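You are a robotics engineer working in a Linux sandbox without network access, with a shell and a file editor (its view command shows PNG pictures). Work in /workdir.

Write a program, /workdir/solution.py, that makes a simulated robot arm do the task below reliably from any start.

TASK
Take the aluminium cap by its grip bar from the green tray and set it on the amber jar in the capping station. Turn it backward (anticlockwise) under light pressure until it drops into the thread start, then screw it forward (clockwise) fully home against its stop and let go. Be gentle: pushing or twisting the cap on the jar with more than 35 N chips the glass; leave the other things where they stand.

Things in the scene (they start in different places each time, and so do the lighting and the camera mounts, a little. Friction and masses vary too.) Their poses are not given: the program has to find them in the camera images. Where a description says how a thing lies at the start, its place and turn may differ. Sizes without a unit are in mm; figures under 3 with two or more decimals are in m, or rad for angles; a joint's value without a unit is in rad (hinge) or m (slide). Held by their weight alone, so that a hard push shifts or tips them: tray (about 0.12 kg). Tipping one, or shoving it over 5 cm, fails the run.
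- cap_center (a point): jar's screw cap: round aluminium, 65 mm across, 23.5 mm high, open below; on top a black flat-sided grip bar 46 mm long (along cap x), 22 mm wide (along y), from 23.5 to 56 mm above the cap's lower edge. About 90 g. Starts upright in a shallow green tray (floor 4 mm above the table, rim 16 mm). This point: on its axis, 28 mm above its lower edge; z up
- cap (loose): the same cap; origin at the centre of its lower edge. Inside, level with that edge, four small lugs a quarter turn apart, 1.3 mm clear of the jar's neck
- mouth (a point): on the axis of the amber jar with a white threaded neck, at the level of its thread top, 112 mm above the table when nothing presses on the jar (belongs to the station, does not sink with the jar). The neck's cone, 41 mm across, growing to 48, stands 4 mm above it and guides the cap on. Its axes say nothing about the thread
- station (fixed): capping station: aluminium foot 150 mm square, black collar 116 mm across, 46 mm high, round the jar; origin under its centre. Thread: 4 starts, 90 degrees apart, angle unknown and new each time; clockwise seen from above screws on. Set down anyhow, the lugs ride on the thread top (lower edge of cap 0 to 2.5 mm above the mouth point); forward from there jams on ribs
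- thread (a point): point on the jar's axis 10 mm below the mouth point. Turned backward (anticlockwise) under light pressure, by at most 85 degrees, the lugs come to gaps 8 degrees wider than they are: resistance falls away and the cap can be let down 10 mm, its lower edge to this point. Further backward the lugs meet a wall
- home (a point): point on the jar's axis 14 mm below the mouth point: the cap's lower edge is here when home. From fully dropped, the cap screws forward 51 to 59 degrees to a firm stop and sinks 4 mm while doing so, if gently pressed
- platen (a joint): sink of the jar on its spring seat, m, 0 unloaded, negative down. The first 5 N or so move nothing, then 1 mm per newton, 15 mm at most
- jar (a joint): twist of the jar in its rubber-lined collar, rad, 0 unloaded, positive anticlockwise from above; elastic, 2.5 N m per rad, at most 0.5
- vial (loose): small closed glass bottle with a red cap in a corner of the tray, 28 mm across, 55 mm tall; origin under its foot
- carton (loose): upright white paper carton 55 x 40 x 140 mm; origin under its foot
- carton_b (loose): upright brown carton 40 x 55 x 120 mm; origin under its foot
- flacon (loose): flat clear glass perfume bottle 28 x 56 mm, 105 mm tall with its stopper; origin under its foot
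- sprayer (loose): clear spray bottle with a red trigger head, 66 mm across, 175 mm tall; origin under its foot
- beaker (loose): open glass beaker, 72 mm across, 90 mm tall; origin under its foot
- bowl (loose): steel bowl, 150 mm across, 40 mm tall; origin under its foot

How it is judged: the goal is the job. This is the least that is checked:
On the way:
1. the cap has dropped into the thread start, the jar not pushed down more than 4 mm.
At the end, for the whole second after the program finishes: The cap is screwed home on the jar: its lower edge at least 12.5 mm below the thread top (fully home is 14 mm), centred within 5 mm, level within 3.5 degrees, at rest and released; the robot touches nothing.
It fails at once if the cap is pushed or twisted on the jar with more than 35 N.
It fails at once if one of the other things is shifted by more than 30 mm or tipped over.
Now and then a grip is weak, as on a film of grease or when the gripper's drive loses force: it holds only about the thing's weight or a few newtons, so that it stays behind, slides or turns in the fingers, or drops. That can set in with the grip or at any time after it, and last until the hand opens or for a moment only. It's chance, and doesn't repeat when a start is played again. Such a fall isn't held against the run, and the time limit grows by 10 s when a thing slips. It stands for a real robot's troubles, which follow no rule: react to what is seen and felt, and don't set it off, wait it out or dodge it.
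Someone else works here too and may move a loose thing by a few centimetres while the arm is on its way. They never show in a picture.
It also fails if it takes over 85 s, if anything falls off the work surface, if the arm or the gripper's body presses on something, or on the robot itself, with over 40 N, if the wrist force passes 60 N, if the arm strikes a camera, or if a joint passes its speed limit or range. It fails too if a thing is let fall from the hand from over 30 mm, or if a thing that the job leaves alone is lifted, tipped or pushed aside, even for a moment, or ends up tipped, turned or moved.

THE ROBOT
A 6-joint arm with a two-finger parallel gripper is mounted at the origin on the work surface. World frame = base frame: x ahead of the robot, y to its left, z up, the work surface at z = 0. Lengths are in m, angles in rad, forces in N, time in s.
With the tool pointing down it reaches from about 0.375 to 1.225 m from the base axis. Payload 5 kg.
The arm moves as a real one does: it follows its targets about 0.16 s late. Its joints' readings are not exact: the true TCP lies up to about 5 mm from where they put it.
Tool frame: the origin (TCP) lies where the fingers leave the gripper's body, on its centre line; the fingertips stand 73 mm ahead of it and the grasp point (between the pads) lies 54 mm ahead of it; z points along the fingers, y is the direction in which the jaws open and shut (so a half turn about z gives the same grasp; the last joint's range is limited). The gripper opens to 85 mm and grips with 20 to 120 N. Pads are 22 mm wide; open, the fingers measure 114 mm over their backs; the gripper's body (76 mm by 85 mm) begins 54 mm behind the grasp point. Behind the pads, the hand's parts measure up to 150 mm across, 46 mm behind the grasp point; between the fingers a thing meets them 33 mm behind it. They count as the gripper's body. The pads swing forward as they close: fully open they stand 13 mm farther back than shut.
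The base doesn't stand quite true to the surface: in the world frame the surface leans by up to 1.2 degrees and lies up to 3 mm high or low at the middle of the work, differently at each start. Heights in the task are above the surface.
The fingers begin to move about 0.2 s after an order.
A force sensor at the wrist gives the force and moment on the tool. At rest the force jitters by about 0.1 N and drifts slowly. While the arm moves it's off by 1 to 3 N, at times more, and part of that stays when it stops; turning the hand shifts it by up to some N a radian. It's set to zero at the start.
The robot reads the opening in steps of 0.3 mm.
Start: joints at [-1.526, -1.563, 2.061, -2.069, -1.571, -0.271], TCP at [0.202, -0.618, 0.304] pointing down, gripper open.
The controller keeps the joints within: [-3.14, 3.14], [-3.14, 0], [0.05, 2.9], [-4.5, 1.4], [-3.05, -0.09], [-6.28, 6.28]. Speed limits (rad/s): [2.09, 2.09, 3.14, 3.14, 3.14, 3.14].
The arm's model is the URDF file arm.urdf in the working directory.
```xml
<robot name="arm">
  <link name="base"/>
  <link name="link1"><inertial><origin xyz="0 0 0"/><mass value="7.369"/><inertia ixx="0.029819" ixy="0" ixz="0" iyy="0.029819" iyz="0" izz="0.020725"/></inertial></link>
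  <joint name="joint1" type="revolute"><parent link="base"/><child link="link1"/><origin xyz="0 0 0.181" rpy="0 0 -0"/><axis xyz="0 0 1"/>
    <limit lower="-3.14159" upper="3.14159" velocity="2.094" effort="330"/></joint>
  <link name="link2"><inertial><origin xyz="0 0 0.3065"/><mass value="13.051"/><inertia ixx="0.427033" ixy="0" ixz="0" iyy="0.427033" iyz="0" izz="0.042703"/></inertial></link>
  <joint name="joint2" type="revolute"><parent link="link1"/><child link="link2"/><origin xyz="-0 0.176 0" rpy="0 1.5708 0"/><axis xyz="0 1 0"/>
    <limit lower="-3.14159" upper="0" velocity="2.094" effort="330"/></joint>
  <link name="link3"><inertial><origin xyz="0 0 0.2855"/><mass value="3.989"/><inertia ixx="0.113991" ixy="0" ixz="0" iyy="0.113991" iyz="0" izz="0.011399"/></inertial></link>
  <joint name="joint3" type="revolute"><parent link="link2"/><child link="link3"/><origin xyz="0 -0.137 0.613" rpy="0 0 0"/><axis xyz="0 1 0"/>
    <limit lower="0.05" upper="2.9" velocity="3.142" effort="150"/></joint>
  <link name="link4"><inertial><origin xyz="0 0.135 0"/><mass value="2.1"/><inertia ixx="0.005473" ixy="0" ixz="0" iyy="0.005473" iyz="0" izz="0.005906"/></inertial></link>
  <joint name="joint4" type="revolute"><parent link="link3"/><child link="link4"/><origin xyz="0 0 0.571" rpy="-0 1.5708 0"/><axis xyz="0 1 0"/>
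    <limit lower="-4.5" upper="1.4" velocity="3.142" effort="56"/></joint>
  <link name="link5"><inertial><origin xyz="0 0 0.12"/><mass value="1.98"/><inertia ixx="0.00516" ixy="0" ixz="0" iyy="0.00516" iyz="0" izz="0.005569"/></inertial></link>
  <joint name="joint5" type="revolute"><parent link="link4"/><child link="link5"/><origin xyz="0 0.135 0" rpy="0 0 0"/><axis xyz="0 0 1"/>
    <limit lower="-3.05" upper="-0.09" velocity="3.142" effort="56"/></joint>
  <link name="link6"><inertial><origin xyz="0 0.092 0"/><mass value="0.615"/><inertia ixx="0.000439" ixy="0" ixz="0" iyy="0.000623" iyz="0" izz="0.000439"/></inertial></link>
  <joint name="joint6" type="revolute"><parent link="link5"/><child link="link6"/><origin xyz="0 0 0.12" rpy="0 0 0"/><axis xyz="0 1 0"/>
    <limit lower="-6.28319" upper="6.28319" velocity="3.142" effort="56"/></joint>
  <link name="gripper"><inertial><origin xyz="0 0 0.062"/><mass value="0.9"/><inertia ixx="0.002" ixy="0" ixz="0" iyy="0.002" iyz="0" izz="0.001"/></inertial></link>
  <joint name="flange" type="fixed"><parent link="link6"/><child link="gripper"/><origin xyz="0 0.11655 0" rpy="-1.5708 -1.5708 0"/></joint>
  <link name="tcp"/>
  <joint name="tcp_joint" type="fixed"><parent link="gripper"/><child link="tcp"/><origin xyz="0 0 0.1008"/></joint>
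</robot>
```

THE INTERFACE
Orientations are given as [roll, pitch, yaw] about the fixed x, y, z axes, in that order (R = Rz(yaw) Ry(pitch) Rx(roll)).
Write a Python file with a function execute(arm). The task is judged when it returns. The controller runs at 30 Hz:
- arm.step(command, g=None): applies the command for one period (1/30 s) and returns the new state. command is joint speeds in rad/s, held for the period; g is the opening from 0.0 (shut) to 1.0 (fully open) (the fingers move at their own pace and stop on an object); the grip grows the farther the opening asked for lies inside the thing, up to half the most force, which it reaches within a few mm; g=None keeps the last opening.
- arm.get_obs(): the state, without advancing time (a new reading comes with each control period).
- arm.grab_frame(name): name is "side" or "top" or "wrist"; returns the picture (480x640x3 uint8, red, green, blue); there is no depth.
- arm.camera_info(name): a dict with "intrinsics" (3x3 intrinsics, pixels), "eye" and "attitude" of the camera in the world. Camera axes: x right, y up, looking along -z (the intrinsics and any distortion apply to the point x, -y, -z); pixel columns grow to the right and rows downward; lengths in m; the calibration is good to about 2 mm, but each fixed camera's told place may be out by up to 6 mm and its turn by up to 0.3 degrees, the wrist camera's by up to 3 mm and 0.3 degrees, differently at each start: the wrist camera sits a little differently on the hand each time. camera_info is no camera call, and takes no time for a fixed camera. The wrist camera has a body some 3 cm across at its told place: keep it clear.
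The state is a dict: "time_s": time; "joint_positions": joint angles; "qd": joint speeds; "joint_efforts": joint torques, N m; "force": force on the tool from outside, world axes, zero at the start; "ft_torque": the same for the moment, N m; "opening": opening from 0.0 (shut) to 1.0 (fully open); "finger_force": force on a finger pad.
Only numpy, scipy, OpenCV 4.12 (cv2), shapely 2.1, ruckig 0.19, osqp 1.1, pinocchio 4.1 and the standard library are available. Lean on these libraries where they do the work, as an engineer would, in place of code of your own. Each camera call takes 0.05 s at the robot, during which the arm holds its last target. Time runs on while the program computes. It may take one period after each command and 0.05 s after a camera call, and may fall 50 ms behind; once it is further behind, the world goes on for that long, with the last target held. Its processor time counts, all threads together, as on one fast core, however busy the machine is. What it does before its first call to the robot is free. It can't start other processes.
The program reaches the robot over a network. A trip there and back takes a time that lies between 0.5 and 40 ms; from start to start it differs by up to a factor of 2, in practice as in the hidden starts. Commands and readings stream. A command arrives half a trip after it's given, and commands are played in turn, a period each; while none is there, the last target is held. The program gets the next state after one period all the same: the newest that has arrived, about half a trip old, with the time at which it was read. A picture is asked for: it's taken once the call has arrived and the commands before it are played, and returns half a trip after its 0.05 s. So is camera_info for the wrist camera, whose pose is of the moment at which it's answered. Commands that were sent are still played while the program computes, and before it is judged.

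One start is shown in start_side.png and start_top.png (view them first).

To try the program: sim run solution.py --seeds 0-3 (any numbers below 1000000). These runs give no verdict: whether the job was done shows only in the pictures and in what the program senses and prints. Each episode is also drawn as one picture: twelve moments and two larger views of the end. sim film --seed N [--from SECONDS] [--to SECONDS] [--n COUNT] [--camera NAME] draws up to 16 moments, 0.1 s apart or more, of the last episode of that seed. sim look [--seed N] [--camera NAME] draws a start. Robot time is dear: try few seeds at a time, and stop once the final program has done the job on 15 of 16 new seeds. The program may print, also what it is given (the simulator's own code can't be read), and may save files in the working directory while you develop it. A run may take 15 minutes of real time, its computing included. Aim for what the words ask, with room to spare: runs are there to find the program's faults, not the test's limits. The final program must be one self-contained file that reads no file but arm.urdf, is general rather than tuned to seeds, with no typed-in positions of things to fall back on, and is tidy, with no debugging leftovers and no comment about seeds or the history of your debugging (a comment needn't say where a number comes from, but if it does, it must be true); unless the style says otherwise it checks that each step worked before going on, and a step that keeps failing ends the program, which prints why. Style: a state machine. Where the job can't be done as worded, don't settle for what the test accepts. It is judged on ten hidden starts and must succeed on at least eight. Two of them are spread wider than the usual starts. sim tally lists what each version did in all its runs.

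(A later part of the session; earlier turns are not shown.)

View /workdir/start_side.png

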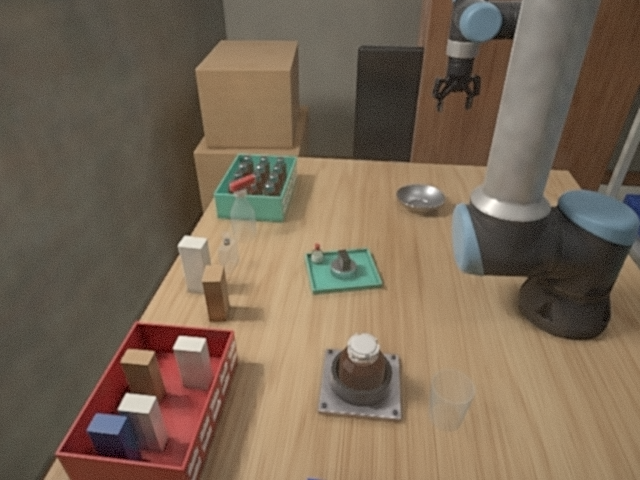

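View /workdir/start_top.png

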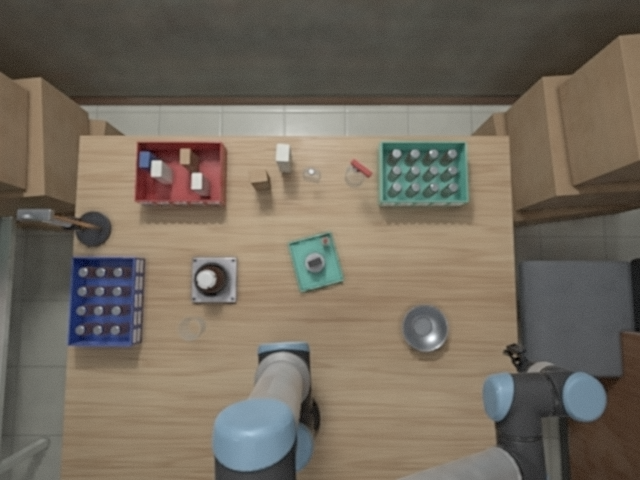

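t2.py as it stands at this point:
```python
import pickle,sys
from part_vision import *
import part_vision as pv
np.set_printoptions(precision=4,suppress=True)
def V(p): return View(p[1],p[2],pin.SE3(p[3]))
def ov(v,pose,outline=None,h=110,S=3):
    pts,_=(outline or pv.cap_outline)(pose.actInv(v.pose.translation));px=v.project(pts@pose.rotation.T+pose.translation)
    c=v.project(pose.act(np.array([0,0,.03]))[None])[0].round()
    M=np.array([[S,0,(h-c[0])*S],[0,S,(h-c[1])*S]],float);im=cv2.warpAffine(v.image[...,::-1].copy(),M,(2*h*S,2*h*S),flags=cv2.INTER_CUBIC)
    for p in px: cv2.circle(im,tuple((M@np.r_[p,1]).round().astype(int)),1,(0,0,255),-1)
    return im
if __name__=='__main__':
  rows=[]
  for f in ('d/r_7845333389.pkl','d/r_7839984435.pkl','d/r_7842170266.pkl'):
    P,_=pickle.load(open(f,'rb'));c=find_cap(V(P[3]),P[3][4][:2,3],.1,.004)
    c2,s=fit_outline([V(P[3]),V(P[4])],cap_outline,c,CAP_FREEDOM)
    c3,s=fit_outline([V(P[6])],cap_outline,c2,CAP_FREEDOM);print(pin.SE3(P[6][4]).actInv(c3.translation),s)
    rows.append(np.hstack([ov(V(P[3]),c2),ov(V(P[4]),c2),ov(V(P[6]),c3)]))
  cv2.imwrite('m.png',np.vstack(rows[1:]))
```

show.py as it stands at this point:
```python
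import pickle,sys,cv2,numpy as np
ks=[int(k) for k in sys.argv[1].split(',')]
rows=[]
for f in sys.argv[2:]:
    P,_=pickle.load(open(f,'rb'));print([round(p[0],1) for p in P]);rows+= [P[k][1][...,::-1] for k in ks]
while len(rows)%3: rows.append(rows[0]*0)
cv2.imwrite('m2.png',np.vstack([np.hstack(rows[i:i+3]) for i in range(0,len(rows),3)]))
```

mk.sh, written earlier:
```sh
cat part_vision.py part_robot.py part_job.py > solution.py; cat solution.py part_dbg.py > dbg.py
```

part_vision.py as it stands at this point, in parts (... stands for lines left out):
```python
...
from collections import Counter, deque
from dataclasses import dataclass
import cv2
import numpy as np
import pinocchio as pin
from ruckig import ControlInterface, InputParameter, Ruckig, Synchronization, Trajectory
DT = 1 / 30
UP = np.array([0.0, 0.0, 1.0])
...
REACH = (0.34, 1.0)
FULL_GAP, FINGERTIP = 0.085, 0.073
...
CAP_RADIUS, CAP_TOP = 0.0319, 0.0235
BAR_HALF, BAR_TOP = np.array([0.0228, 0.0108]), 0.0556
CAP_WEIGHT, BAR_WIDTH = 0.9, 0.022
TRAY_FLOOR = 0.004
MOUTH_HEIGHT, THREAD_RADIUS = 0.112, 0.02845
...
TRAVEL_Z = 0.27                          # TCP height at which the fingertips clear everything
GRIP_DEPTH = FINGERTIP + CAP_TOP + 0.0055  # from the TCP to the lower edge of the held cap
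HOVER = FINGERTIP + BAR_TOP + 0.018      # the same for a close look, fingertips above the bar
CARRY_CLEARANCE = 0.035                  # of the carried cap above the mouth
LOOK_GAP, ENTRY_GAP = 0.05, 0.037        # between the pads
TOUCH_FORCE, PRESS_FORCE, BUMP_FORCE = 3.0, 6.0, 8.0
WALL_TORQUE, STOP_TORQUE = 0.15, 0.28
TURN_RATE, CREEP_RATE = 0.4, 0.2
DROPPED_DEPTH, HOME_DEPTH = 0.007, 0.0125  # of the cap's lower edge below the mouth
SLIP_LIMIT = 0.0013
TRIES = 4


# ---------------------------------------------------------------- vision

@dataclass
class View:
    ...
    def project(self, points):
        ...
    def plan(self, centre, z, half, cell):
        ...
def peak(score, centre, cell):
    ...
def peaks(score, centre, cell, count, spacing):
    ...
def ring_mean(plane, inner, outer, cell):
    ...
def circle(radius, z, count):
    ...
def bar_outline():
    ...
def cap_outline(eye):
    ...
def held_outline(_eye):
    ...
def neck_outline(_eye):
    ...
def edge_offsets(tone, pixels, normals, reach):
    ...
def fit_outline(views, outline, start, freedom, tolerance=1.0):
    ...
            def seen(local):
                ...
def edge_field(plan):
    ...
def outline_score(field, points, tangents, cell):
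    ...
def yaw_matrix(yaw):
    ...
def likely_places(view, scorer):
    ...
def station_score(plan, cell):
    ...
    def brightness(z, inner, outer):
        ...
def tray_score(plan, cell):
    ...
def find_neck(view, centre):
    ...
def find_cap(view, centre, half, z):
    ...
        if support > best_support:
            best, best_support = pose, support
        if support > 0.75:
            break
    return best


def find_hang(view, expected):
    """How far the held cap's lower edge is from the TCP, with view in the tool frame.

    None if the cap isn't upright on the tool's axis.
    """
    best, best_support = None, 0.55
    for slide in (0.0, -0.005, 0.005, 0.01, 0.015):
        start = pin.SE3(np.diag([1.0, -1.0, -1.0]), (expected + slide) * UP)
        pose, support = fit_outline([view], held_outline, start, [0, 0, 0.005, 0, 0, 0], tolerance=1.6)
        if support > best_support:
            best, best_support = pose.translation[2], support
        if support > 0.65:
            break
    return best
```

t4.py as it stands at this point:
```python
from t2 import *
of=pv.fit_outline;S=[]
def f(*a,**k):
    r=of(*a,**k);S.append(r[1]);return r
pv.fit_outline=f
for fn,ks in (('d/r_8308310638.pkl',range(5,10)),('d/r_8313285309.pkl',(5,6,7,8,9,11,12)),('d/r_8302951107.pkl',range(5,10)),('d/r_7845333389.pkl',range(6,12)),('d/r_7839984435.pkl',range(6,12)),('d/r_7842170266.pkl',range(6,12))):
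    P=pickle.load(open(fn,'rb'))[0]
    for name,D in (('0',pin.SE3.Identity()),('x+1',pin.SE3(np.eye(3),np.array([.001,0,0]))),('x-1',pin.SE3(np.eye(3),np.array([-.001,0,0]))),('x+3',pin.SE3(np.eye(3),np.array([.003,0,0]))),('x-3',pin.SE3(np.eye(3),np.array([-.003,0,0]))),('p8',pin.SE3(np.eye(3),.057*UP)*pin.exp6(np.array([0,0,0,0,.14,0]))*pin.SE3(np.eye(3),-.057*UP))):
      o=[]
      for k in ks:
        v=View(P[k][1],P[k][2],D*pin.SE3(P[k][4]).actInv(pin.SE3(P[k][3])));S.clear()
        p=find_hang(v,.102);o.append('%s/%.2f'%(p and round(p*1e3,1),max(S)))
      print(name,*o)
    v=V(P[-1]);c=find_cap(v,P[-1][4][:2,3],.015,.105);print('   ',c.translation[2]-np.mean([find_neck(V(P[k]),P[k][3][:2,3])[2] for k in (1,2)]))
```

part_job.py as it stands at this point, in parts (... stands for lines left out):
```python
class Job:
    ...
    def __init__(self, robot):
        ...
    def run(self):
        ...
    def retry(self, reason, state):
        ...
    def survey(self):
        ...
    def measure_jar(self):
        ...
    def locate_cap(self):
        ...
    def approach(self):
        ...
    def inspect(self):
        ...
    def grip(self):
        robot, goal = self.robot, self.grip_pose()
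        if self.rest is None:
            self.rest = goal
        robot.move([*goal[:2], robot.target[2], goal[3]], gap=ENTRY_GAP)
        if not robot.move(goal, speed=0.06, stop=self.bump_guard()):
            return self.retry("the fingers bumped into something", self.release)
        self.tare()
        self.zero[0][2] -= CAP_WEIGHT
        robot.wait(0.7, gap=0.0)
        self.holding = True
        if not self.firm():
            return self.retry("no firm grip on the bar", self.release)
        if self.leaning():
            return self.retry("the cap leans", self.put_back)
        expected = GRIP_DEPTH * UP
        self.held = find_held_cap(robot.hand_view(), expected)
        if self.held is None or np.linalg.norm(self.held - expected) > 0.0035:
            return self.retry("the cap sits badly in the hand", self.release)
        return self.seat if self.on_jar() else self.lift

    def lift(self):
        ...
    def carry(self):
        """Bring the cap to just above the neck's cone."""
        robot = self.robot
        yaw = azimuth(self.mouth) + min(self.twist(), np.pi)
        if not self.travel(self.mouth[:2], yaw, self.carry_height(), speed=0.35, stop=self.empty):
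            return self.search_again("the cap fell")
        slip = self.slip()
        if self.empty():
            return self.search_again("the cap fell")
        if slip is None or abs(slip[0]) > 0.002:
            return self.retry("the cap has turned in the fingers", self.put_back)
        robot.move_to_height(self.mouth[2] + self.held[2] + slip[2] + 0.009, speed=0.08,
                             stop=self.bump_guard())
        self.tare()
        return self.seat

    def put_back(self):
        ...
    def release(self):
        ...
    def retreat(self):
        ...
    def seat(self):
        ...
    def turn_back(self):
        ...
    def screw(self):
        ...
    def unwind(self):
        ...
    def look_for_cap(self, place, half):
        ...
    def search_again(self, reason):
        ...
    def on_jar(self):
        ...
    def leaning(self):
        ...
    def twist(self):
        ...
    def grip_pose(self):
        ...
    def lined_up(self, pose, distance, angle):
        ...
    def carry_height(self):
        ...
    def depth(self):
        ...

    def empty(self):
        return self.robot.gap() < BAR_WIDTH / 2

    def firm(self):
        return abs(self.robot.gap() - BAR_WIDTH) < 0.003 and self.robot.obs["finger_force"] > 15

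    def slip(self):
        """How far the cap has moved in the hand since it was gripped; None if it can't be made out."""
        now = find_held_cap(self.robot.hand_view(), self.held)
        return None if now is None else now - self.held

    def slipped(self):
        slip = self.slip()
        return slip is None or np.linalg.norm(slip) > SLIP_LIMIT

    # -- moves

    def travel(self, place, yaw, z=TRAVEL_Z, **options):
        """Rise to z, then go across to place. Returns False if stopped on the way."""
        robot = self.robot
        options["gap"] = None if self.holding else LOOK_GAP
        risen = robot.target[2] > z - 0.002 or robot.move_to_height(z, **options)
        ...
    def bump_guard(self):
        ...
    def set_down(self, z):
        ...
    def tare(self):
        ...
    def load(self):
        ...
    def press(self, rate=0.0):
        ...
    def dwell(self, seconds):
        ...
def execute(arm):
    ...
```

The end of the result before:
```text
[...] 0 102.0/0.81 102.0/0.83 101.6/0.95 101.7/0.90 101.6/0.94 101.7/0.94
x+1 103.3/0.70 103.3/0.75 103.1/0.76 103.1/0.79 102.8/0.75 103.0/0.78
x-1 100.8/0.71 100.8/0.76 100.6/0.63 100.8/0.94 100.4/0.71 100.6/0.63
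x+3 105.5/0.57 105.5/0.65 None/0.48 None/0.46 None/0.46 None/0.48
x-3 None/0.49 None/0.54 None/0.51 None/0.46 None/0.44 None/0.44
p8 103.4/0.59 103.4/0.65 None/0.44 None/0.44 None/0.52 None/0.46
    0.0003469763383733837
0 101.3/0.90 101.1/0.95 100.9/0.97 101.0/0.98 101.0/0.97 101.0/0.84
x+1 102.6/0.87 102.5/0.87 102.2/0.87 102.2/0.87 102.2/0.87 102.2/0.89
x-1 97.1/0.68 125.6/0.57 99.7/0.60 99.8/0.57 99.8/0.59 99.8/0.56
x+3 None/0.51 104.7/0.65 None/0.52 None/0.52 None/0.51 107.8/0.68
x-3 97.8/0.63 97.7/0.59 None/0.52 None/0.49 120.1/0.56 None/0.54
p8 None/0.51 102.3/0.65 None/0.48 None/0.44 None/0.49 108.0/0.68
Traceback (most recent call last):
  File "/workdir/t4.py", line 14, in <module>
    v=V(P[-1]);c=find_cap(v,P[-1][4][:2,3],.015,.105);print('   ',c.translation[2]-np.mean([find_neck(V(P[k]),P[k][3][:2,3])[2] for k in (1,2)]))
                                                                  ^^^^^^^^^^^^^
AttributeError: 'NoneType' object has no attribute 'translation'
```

```bash
cd /workdir; python - <<'E'
s=open('part_vision.py').read()
s=s[:s.index('def find_hang')]+'''def fit_held_cap(view, start, sideways=0.0):
    """Centre of the held cap's lower edge, and the fit's support; all in the tool frame.

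    The cap is taken to be upright, and free along the tool's axis and by sideways along the bar.
    """
    start = pin.SE3(np.diag([1.0, -1.0, -1.0]), start)
    pose, support = fit_outline([view], held_outline, start, [sideways, 0, 0.005, 0, 0, 0], tolerance=1.6)
    return pose.translation, support
'''
open('part_vision.py','w').write(s)
E
cat > t4.py <<'E'
from t2 import *
for fn,ks in (('d/r_8308310638.pkl',range(5,10)),('d/r_8313285309.pkl',(5,6,7,8,9)),('d/r_8313285309.pkl',(7,8,9,5,6)),('d/r_8302951107.pkl',range(5,10)),('d/r_7845333389.pkl',range(6,12)),('d/r_7839984435.pkl',range(6,12)),('d/r_7842170266.pkl',range(6,12))):
    P=pickle.load(open(fn,'rb'))[0];ref=None;o=[]
    for k in ks:
        v=View(P[k][1],P[k][2],pin.SE3(P[k][4]).actInv(pin.SE3(P[k][3])))
        if ref is None: ref,s=fit_held_cap(v,.102*UP,.0005);o.append((ref*1e3).round(1));p=ref
        else: p,s=fit_held_cap(v,ref)
        o.append('%.1f/%.2f'%((p-ref)[2]*1e3,s))
    print(*o)
of=pv.fit_outline;S=[]
def f(*a,**k):
    r=of(*a,**k);S.append(r);return r
pv.fit_outline=f
v=V(P[-1]);c=find_cap(v,P[-1][4][:2,3],.015,.105);print([(r[0].translation,r[1]) for r in S]);cv2.imwrite('m.png',np.hstack([ov(v,r[0],h=100,S=2) for r in S]))
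E
python t4.py
```

View /workdir/m.png

```text
[ -0.3   0.  102.6] 0.0/0.92 0.0/0.92 -0.2/0.92 -0.2/0.94 -0.2/0.89
[ -1.   -0.  103.5] 0.0/0.87 0.2/0.86 -0.2/0.81 -0.2/0.78 -0.1/0.76
[ -0.3  -0.  102.4] 0.0/0.83 -0.0/0.84 0.1/0.94 0.2/0.87 -0.6/0.94
[ -1.   -0.  103.4] 0.0/0.78 0.0/0.81 -0.1/0.86 -0.1/0.84 -0.3/0.97
[ -0.8  -0.  101.5] 0.0/0.90 -0.0/0.89 -0.1/0.86 -0.1/0.87 -0.1/0.87 -0.1/0.90
[ -0.   -0.  102.1] 0.0/0.81 -0.0/0.83 -0.4/0.95 -0.3/0.92 -0.5/0.92 -0.3/0.94
[ -0.7  -0.  102.1] 0.0/0.90 -0.1/0.97 -0.3/0.92 -0.3/0.94 -0.3/0.94 -0.3/0.92
[(array([ 0.5048, -0.1456,  0.1147]), np.float64(0.3870967741935484)), (array([ 0.4768, -0.1503,  0.1046]), np.float64(0.272)), (array([ 0.4834, -0.1365,  0.1083]), np.float64(0.288)), (array([ 0.4983, -0.1344,  0.1083]), np.float64(0.296))]
```

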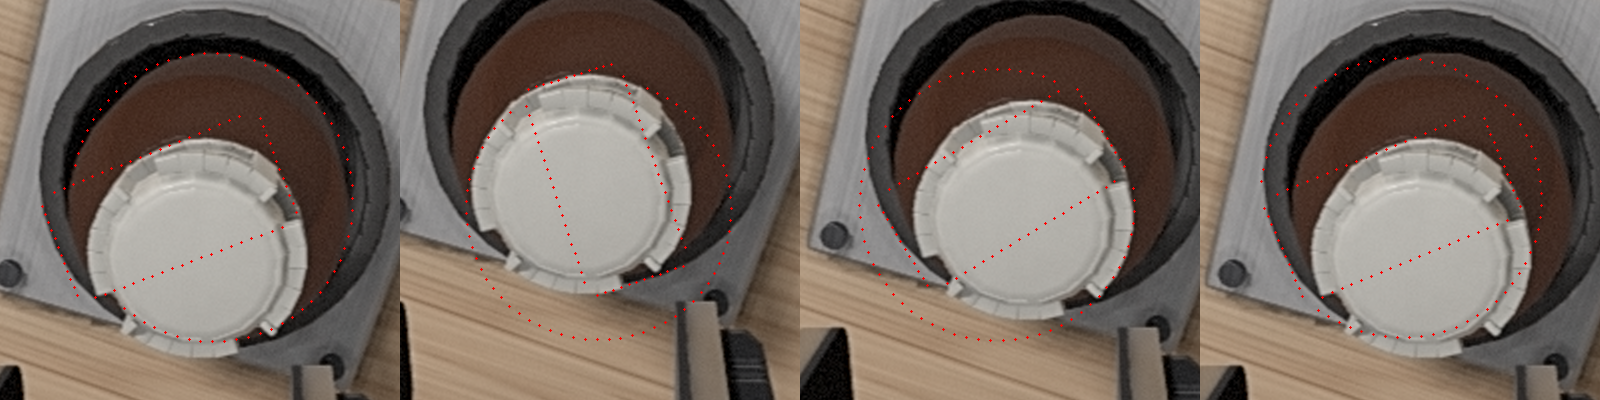

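View /workdir/pics/film_7_3.png

```bash
cd /workdir; python show.py -3,-2,-1 d/r_7842170266.pkl; python -c "
import pickle,numpy as np
np.set_printoptions(precision=2,suppress=True,linewidth=200)
L=pickle.load(open('d/r_7842170266.pkl','rb'))[1];L=L[(L[:,0]>28)&(L[:,0]<29.3)];L[:,[3,7]]*=1e3;L[:,[4,8]]*=57.3;print(L[:,[0,3,7,4,8,9,10,11,12,13,14,15,16]])"
```

View /workdir/m2.png

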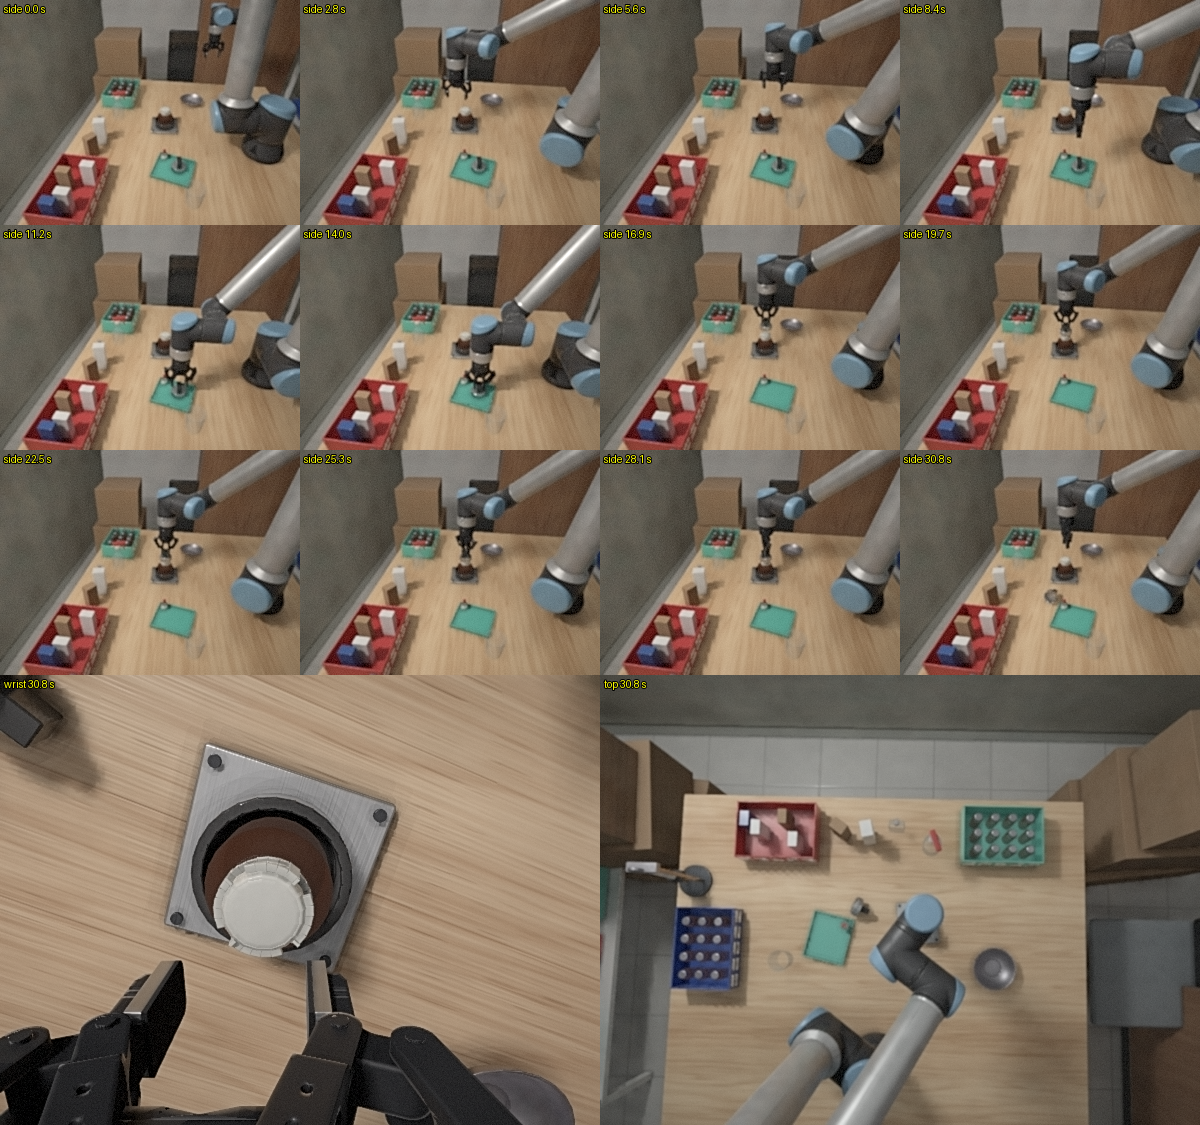

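```text
[0.0, 2.3, 5.0, 7.0, 10.6, 11.7, 13.7, 15.0, 17.7, 22.0, 23.2, 28.1, 29.6, 30.7]
[[ 28.03 209.36 209.69  18.48  18.49  -2.18  -0.91   4.24  -0.27   0.26   0.45  20.95  59.41]
 [ 28.07 209.36 209.69  18.48  18.49  -2.07  -1.23   4.32  -0.28   0.24   0.45  20.95  59.4 ]
 [ 28.1  209.36 209.69  18.48  18.49  -2.11  -1.1    4.33  -0.28   0.26   0.47  20.95  59.42]
 [ 28.22 210.02 209.69  18.76  18.49  -2.07  -0.99   4.36  -0.28   0.25   0.46  20.95  59.43]
 [ 28.25 210.69 209.69  19.05  18.49  -2.02  -1.18   4.28  -0.28   0.26   0.45  20.95  59.4 ]
 [ 28.28 211.18 209.73  19.34  18.51  -1.98  -1.17   4.02  -0.29   0.22   0.45  20.95  59.41]
 [ 28.32 211.06 209.87  19.62  18.59  -1.53  -1.27   0.8   -0.36   0.13   0.44  20.95  59.12]
 [ 28.35 210.8  210.03  19.91  18.73  -1.62  -1.53  -2.34  -0.45   0.06   0.44  20.95  58.69]
 [ 28.38 210.53 210.23  20.2   18.91  -1.68  -0.6   -1.85  -0.07   0.22   0.41  20.95  58.64]
 [ 28.42 210.26 210.39  20.48  19.13  -0.9   -0.26  -2.1   -0.05   0.14   0.39  20.95  58.69]
 [ 28.45 210.   210.49  20.77  19.37  -1.97   1.73   2.01   0.48   0.46   0.3   20.95  59.43]
 [ 28.48 210.62 210.57  21.06  19.62  -2.29   3.94   4.01   1.11   0.36   0.1   20.95  59.72]
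 [ 28.52 211.29 210.6   21.34  19.89   2.88   5.13   3.7    1.25  -1.06   0.13  20.95  59.67]
 [ 28.55 211.29 210.66  21.34  20.16   2.34   4.23   3.58   1.24  -0.89   0.1   20.95  59.69]
 [ 28.58 211.29 210.73  21.34  20.44   2.     4.11   2.18   1.24  -0.84   0.11  20.95  59.62]
 [ 28.62 211.29 210.86  21.34  20.7    1.93   4.01   0.93   1.23  -0.81   0.11  20.95  59.3 ]
 [ 28.65 211.29 210.97  21.34  20.9    1.91   3.78  -0.1    1.25  -0.84   0.11  20.95  59.04]
 [ 28.68 211.29 211.06  21.34  21.05   1.85   4.15  -0.4    1.25  -0.87   0.1   20.95  58.95]
 [ 28.72 211.29 211.12  21.34  21.15   1.95   4.08  -1.08   1.24  -0.89   0.1   20.95  58.88]
 [ 28.75 211.29 211.15  21.34  21.22   2.24   3.85  -1.06   1.22  -0.9    0.1   20.95  58.86]
 [ 28.78 211.29 211.17  21.34  21.26   2.02   3.96  -1.02   1.23  -0.9    0.09  20.95  58.84]
 [ 28.82 211.29 211.18  21.34  21.29   1.92   3.94  -1.45   1.21  -0.91   0.1   20.95  58.83]
 [ 28.85 211.29 211.19  21.34  21.31   2.     3.75  -1.43   1.2   -0.93   0.1   20.95  58.82]
 [ 28.88 211.29 211.2   21.34  21.33   2.15   3.82  -1.63   1.2   -0.92   0.1   20.95  58.81]
 [ 28.92 211.29 211.2   21.34  21.34   1.93   3.7   -1.69   1.21  -0.92   0.1   20.95  58.81]
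 [ 28.95 211.29 211.2   21.34  21.34   2.13   3.61  -1.56   1.2   -0.93   0.09  20.95  58.81]
 [ 28.98 211.29 211.2   21.34  21.35   2.05   3.76  -1.61   1.21  -0.93   0.1   20.95  58.81]
 [ 29.02 211.29 211.2   21.34  21.35   2.1    3.82  -1.62   1.21  -0.92   0.1   20.95  58.8 ]
 [ 29.05 211.29 211.2   21.34  21.35   1.45   3.76  -1.6    1.15  -0.73   0.08  21.55  29.23]
 [ 29.08 211.29 211.21  21.34  21.35  -0.89  -0.24  -0.19  -0.01   0.01   0.01  25.8    0.  ]
 [ 29.12 211.29 211.25  21.34  21.35  -0.9   -0.22  -0.2    0.01   0.     0.01  30.66   0.  ]
 [ 29.15 211.29 211.27  21.34  21.34  -1.06   0.03  -0.27   0.01   0.01  -0.01  35.52   0.  ]
 [ 29.18 211.29 211.28  21.34  21.34  -1.05   0.09  -0.24   0.01   0.     0.    40.37   0.  ]
 [ 29.22 211.29 211.28  21.34  21.34  -0.91   0.24  -0.28   0.06  -0.     0.    44.32   0.06]
 [ 29.25 211.29 211.28  21.34  21.34  -1.02   0.3   -0.29   0.04   0.01  -0.    44.93   0.03]
 [ 29.28 211.29 211.28  21.34  21.34  -1.03   0.14  -0.37   0.02   0.01   0.01  44.93   0.03]]
```

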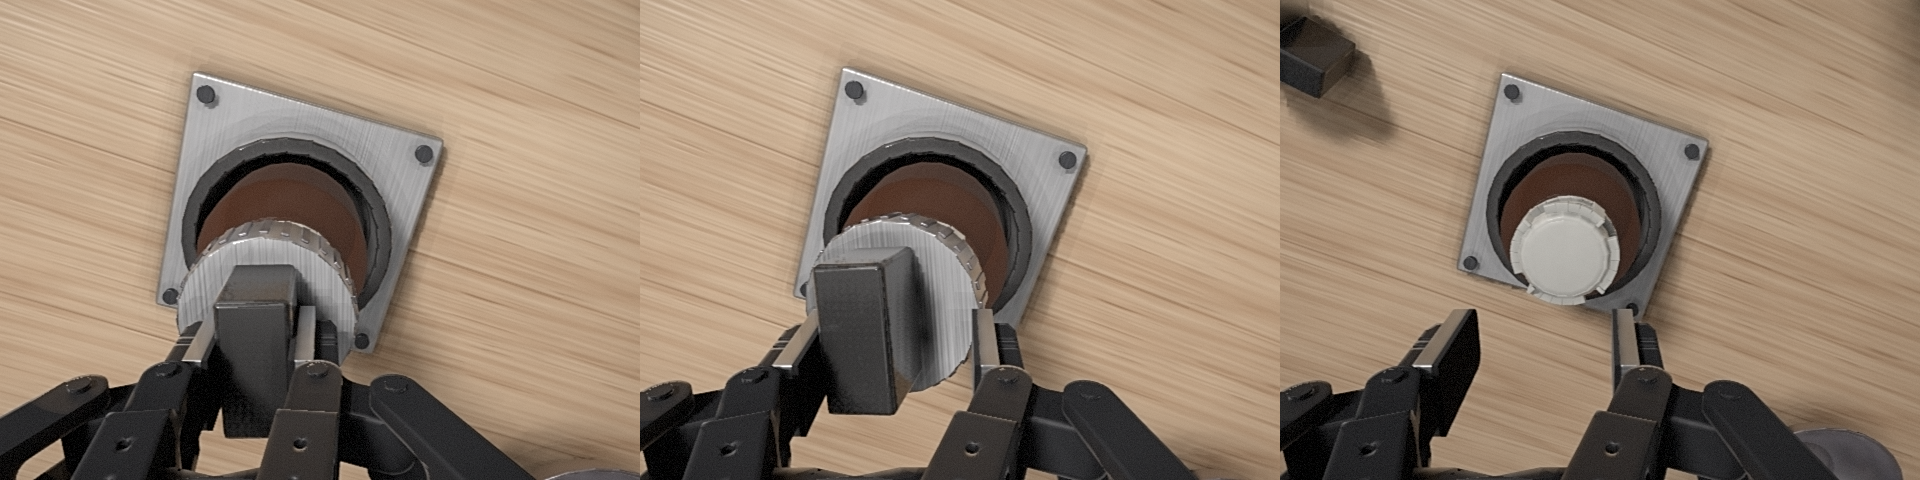

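```bash
cd /workdir; python - <<'E'
s=open('part_job.py').read()
s=s.replace('''        self.held = find_held_cap(robot.hand_view(), expected)
        if self.held is None or np.linalg.norm(self.held - expected) > 0.0035:''','''        self.held, support = fit_held_cap(robot.hand_view(), expected, sideways=0.0005)
        if support < 0.55 or np.linalg.norm(self.held - expected) > 0.004:''')
s=s.replace('''        slip = self.slip()
        if self.empty():
            return self.search_again("the cap fell")
        if slip is None or abs(slip[0]) > 0.002:''','''        slide = self.slide()
        if self.empty():
            return self.search_again("the cap fell")
        if slide is None:''').replace("slip[2] + 0.009","slide + 0.009")
a=s.index('    def slip(self)');b=s.index('    # -- moves')
s=s[:a]+'''    def slide(self):
        """How far the cap has slid out of the hand since it was gripped; None if it has turned or gone."""
        view = self.robot.hand_view()
        for guess in (0.0, 0.004, -0.004, 0.008, 0.012, 0.016):
            now, support = fit_held_cap(view, self.held + guess * UP)
            slide = now[2] - self.held[2]
            if support > (0.6 if abs(slide) < SLIP_LIMIT else 0.75):
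                return slide
        return None

    def slipped(self):
        slide = self.slide()
        return slide is None or abs(slide) > SLIP_LIMIT

'''+s[b:]
open('part_job.py','w').write(s)
E
sed -i 's/SLIP_LIMIT = 0.0013/SLIP_LIMIT = 0.0016/' part_vision.py
sed -i "s/if name=='survey': x=.*/if name=='survey': x=(s.stations[0],s.places[0])/" part_dbg.py
sh mk.sh; sim run dbg.py --seeds 10-17 | tee o1.txt | grep -v -e drawn -e printed
```

```text
seed 10: ran (30.42 s)
  peaks (forces smoothed over 0.04 s; joint_speed as a share of its limit): {'wrist_N': 5.92, 'joint_speed': 0.7}
     0.0 survey (array([0.588, 0.08 ]), array([ 0.484, -0.128]))
     0.0 measure_jar (array([0.5869, 0.0718, 0.1124]), array([ 0.0776,  0.0229, -0.0697])) s0.81 s0.79
     5.3 locate_cap [ 479.  -128.4    2.9] [  0.6  -0.2 122.9] s0.98
     8.5 inspect [ 479.1 -128.4    3.2] [  0.4  -0.4 123.1] s0.94
     8.9 grip  s0.94(-0.2,102.1)
     11.5 lift  s0.90(-0.2,101.5)
     12.4 carry  s0.87(-0.2,102.0)
     16.0 seat depth 1.3 turn 0 Fz -0.1..6.0 Tz -0.01..0.02 shift [0. 0.] load [ 0.2 -0.5  6.  -0. ] s0.84(-0.2,102.0)
     17.8 turn_back depth 10.6 turn 42 Fz -0.7..6.3 Tz -0.11..-0.00 shift [0. 0.] load [ 2.1  1.   2.6 -0.1] s0.87(-0.2,101.9)
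     21.5 screw depth 15.6 turn -70 Fz 0.6..6.6 Tz -0.10..0.35 shift [ 0.  -0.3] load [-0.3 -3.5  6.1  0.4]
     25.8 unwind depth 15.4 turn 8 Fz 3.9..6.0 Tz 0.09..0.37 shift [ 0.  -0.4] load [ 0.4 -2.4  4.4  0.1]
     27.9 inspect [  0.2  -0.4 -14.8] [  0.3  -1.1 126.5] s0.85
    The cap is screwed home.
    d/r_8512169141.pkl
seed 11: ran (40.92 s)
  peaks (forces smoothed over 0.04 s; joint_speed as a share of its limit): {'wrist_N': 7.04, 'joint_speed': 0.7}
     0.0 survey (array([0.46, 0.06]), array([ 0.552, -0.224]))
     0.0 measure_jar (array([0.4699, 0.0595, 0.105 ]), array([ 0.0784,  0.0193, -0.0697])) s0.78 s0.78
     5.5 locate_cap [ 577.2 -225.     0.1] [-0.8  1.1 92.5] s0.96
     8.6 inspect [ 575.8 -225.3   -0.3] [-0.6  1.3 93.1] s0.85
    11.6 s, grip: no firm grip on the bar
     9.0 grip 
     13.0 inspect [ 575.5 -225.7   -0.4] [-0.6  1.5 93.3] s0.88
     13.1 grip  s0.94(-0.6,102.2)
     15.6 lift  s0.95(-0.6,102.1)
     16.5 carry  s0.89(-0.6,102.1)
     20.3 seat depth 1.3 turn 0 Fz -0.2..6.4 Tz -0.01..0.02 shift [0. 0.] load [-1.6  0.4  5.8 -0. ] s0.90(-0.6,102.0)
    24.6 s, turn_back: the cap slips in the fingers
     22.1 turn_back depth 2.5 turn 37 Fz 1.9..6.4 Tz -0.04..-0.00 shift [0. 0.] load [-0.6  0.2  5.8 -0. ] s0.87(-0.6,100.3)
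     24.6 unwind depth 2.5 turn 0 Fz 5.8..5.8 Tz -0.02..-0.02 shift [0. 0.] load [-0.6  0.2  5.8 -0. ]
     26.1 inspect [ 1.4 -0.9 -0.3] [  0.1   2.  158.1] s0.57 s0.85
     26.2 grip  s0.89(-0.6,102.4)
     28.7 seat depth 0.9 turn 0 Fz 3.5..5.7 Tz -0.01..0.01 shift [0. 0.] load [-1.  -0.4  5.7 -0. ] s0.87(-0.6,102.4)
     29.3 turn_back depth 10.9 turn 26 Fz -0.6..6.3 Tz -0.04..0.01 shift [0. 0.] load [-0.9 -0.2  5.8 -0. ] s0.84(-0.6,102.4)
     32.2 screw depth 15.3 turn -65 Fz 0.3..6.5 Tz -0.02..0.37 shift [0. 0.] load [-1.4 -0.4  5.6  0.4]
     36.1 unwind depth 15.4 turn 9 Fz 5.2..6.0 Tz 0.09..0.38 shift [0. 0.] load [-1.4 -0.6  5.6  0.1]
     38.3 inspect [  0.6  -1.2 -14.6] [ -0.4   1.9 129. ] s0.84
    The cap is screwed home.
    d/r_8519582154.pkl
seed 12: ran (28.02 s, 1.16 s of it while the program computed)
  peaks (forces smoothed over 0.04 s; joint_speed as a share of its limit): {'wrist_N': 9.31, 'joint_speed': 0.7}
     0.0 survey (array([ 0.592, -0.072]), array([0.468, 0.148]))
     0.0 measure_jar (array([ 0.5927, -0.0817,  0.1144]), array([ 0.0748,  0.021 , -0.0697])) s0.79 s0.78
     5.2 locate_cap [457.5 149.9   2.3] [-1.2  0.2 66.2] s0.90
     9.5 inspect [457.7 151.3   1.5] [-1.4 -1.3 66.3] s0.96
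     10.0 grip  s0.89(-0.6,102.5)
     12.6 lift  s0.90(-0.6,102.4)
     13.5 carry  s0.83(-0.6,105.6)
    19.1 s, seat: the cap slips in the fingers
     17.2 seat depth -2.1 turn 0 Fz -0.5..6.1 Tz -0.03..0.00 shift [0. 0.] load [-0.8  0.   5.8 -0. ] s0.84(-0.6,105.6)
    20.7 s, inspect: the cap isn't under the hand
     20.6 inspect  s0.59 s0.55 s0.43 s0.44 s0.37 s0.26 s0.36 s0.42
     20.7 locate_cap [ 1.7  0.  -0.5] [ -0.1   2.1 172. ] s0.69 s0.42 s0.80
    22.5 s, inspect: the cap isn't under the hand
     22.1 inspect  s0.56 s0.48 s0.55 s0.40 s0.37 s0.42 s0.37 s0.39
     22.5 locate_cap [ 1.5  0.3 -0.3] [ -0.3   1.9 172.1] s0.59 s0.45 s0.42 s0.79
    24.4 s, inspect: the cap isn't under the hand
     24.0 inspect  s0.54 s0.46 s0.54 s0.42 s0.43 s0.34 s0.31 s0.37
     24.4 locate_cap [ 1.8  0.2 -0.4] [ -0.3   2.2 172.2] s0.54 s0.39 s0.41 s0.78
    26.3 s, inspect: the cap isn't under the hand
     26.0 inspect  s0.54 s0.48 s0.55 s0.44 s0.36 s0.39 s0.38 s0.30
    Gave up: inspect failed 4 times: the cap isn't under the hand
    d/r_8500595583.pkl
seed 13: ran (30.97 s)
  peaks (forces smoothed over 0.04 s; joint_speed as a share of its limit): {'wrist_N': 5.81, 'joint_speed': 0.71}
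     0.0 survey (array([ 0.436, -0.096]), array([0.54 , 0.212]))
     0.0 measure_jar (array([ 0.4282, -0.1044,  0.1139]), array([ 0.0756,  0.0187, -0.0697])) s0.80 s0.80
     5.2 locate_cap [537.7 218.8   6. ] [ -0.   -0.2 129.4] s0.98
     8.0 inspect [537.3 217.8   6.2] [  0.1  -0.1 129.4] s0.92
     8.4 grip  s0.90(-0.9,102.4)
     11.0 lift  s0.90(-0.9,102.3)
     11.9 carry  s0.89(-0.9,102.3)
     15.9 seat depth 1.3 turn 0 Fz -0.5..6.2 Tz -0.01..0.01 shift [0. 0.] load [-1.3  0.2  5.9  0. ] s0.90(-0.9,102.4)
     17.7 turn_back depth 11.0 turn 51 Fz -0.3..7.4 Tz -0.07..-0.00 shift [0. 0.] load [-0.  -0.5  4.5 -0. ] s0.87(-0.9,102.3)
     22.2 screw depth 15.9 turn -67 Fz 1.1..6.3 Tz -0.03..0.37 shift [-0.2 -0.2] load [-2.2 -1.7  5.5  0.4]
     26.2 unwind depth 15.5 turn 9 Fz 5.0..6.0 Tz 0.10..0.36 shift [-0.3 -0.2] load [-1.7 -1.2  5.1  0.1]
     28.4 inspect [ -0.4  -0.9 -15.6] [ 0.2 -0.6 87.1] s0.87
    The cap is screwed home.
    d/r_8509933147.pkl
seed 14: ran (30.45 s)
  peaks (forces smoothed over 0.04 s; joint_speed as a share of its limit): {'wrist_N': 6.63, 'joint_speed': 0.7}
     0.0 survey (array([ 0.476, -0.26 ]), array([0.56 , 0.048]))
     0.0 measure_jar (array([ 0.4792, -0.2648,  0.1118]), array([ 0.077 ,  0.0201, -0.0697])) s0.79 s0.79
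     4.8 locate_cap [550.1  36.3   2.4] [ -0.1   1.6 115.5] s0.91
     8.2 inspect [550.1  35.9   1.9] [ -0.4   1.5 115.5] s0.91
     8.6 grip  s0.92(-0.6,102.4)
     11.1 lift  s0.94(-0.6,102.5)
     12.0 carry  s0.62(-0.6,102.3)
     15.9 seat depth 0.7 turn 0 Fz -0.2..6.1 Tz -0.01..0.01 shift [0. 0.] load [-0.7  1.   5.7  0. ] s0.68(-0.6,102.3)
     17.7 turn_back depth 10.8 turn 50 Fz -0.4..6.1 Tz -0.04..0.02 shift [0. 0.] load [-1.4  0.4  5.7  0. ] s0.94(-0.6,102.4)
     21.6 screw depth 15.6 turn -67 Fz 0.4..6.9 Tz -0.00..0.36 shift [-0.  0.] load [-2.3  0.8  5.7  0.4]
     25.7 unwind depth 15.2 turn 9 Fz 5.4..6.2 Tz 0.08..0.36 shift [-0.  0.] load [-2.   0.2  5.4  0.1]
     27.9 inspect [ -0.2  -1.  -13.7] [-0.7  1.4 75.4] s0.86
    The cap is screwed home.
    d/r_8558814056.pkl
seed 15: ran (20.12 s, 0.55 s of it while the program computed)
  peaks (forces smoothed over 0.04 s; joint_speed as a share of its limit): {'wrist_N': 1.99, 'joint_speed': 0.7}
     0.0 survey (array([0.548, 0.288]), array([ 0.568, -0.228]))
     0.0 measure_jar (array([0.5508, 0.2763, 0.1156]), array([ 0.0757,  0.0235, -0.0697])) s0.79 s0.79
     5.8 locate_cap [ 590.4 -226.5    0.2] [ -0.3   0.5 152.7] s0.97
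    10.2 s, inspect: the cap isn't under the hand
     9.8 inspect  s0.37 s0.26 s0.45 s0.37
     10.2 locate_cap [ 591.9 -226.6    0.1] [ -0.3   1.5 153.1] s0.93
    13.0 s, inspect: the cap isn't under the hand
     12.6 inspect  s0.42 s0.45 s0.35 s0.34
     13.0 locate_cap [ 591.7 -226.5    0.4] [ -0.3   1.3 152.9] s0.95
    15.8 s, inspect: the cap isn't under the hand
     15.4 inspect  s0.45 s0.45 s0.39 s0.34
     15.8 locate_cap [ 591.8 -226.6    0.3] [ -0.2   1.4 152.9] s0.94
    18.6 s, inspect: the cap isn't under the hand
     18.2 inspect  s0.44 s0.36 s0.47 s0.33
    Gave up: inspect failed 4 times: the cap isn't under the hand
    d/r_8547333897.pkl
seed 16: ran (34.83 s, 0.9 s of it while the program computed)
  peaks (forces smoothed over 0.04 s; joint_speed as a share of its limit): {'wrist_N': 6.0, 'joint_speed': 0.7}
     0.0 survey (array([ 0.484, -0.224]), array([0.552, 0.212]))
     0.0 measure_jar (array([ 0.4897, -0.2198,  0.1164]), array([ 0.0776,  0.0209, -0.0697])) s0.78 s0.78
     4.9 locate_cap [538.7 193.2   4.1] [  1.1   0.3 173.4] s0.92
     8.9 inspect [539.1 193.5   4.7] [  0.5   1.2 173.3] s0.94
     9.3 grip  s0.86(-0.1,102.1)
     11.8 lift  s0.86(-0.1,101.7)
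     12.7 carry  s0.94(-0.1,102.0)
     16.8 seat depth 0.4 turn 0 Fz -0.1..6.3 Tz -0.02..0.01 shift [0. 0.] load [-1.1  0.4  5.8 -0. ] s0.90(-0.1,102.0)
     18.5 turn_back depth 10.3 turn 24 Fz -0.5..6.4 Tz -0.05..0.01 shift [0. 0.] load [-1.   0.3  4.8 -0. ] s0.89(-0.1,102.0)
     21.5 screw depth 15.0 turn -66 Fz 0.7..6.5 Tz -0.02..0.35 shift [0. 0.] load [-1.9 -1.1  5.7  0.4]
     25.5 unwind depth 15.0 turn 9 Fz 2.4..6.3 Tz 0.09..0.35 shift [0. 0.] load [-1.3 -1.2  5.8  0.1]
    27.7 s, inspect: the cap isn't under the hand
     27.6 inspect  s0.42 s0.26 s0.27 s0.34 s0.41 s0.37 s0.30 s0.40
    28.8 s, locate_cap: no upright cap in view
     27.7 locate_cap  s0.49 s0.25 s0.32 s0.37 s0.28 s0.39 s0.34 s0.41
    29.2 s, locate_cap: no upright cap in view
     28.8 locate_cap  s0.51 s0.31 s0.48 s0.32 s0.30 s0.38 s0.33 s0.40
    31.3 s, locate_cap: no upright cap in view
     29.2 locate_cap  s0.30 s0.30 s0.29 s0.32
    33.2 s, locate_cap: no upright cap in view
     31.3 locate_cap  s0.50 s0.33 s0.28 s0.39 s0.27 s0.39 s0.34 s0.46
    Gave up: locate_cap failed 4 times: no upright cap in view
    d/r_8583079573.pkl
seed 17: ran (30.89 s)
  peaks (forces smoothed over 0.04 s; joint_speed as a share of its limit): {'wrist_N': 8.44, 'joint_speed': 0.7}
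     0.0 survey (array([0.592, 0.136]), array([ 0.508, -0.08 ]))
     0.0 measure_jar (array([0.5974, 0.1222, 0.1175]), array([ 0.0739,  0.0207, -0.0697])) s0.80 s0.80
     5.5 locate_cap [ 511.5 -104.2    5. ] [ -0.7   0.4 158.3] s0.99
     8.9 inspect [ 511.2 -104.1    5.7] [ -1.    0.8 158.5] s0.95
     9.3 grip  s0.86(-0.9,103.3)
     11.8 lift  s0.86(-0.9,103.2)
     12.7 carry  s0.89(-0.9,103.2)
     16.4 seat depth 1.0 turn 0 Fz -0.6..5.8 Tz -0.02..0.02 shift [0. 0.] load [-0.8  0.5  5.6  0. ] s0.89(-0.9,103.1)
     18.1 turn_back depth 10.8 turn 57 Fz -0.6..6.4 Tz -0.02..0.04 shift [0. 0.] load [-0.6  0.2  5.5  0. ] s0.79(-0.9,103.4)
     22.4 screw depth 15.5 turn -66 Fz 2.0..6.1 Tz -0.02..0.34 shift [0. 0.] load [-0.8 -0.7  5.4  0.3]
     26.3 unwind depth 15.4 turn 8 Fz 4.8..5.9 Tz 0.09..0.35 shift [0. 0.] load [-0.8 -0.6  5.5  0.1]
     28.4 inspect [  0.4   0.2 -13.6] [ 1.1 -1.1  2.1] s0.86
    The cap is screwed home.
    d/r_8578803748.pkl
8 run
```

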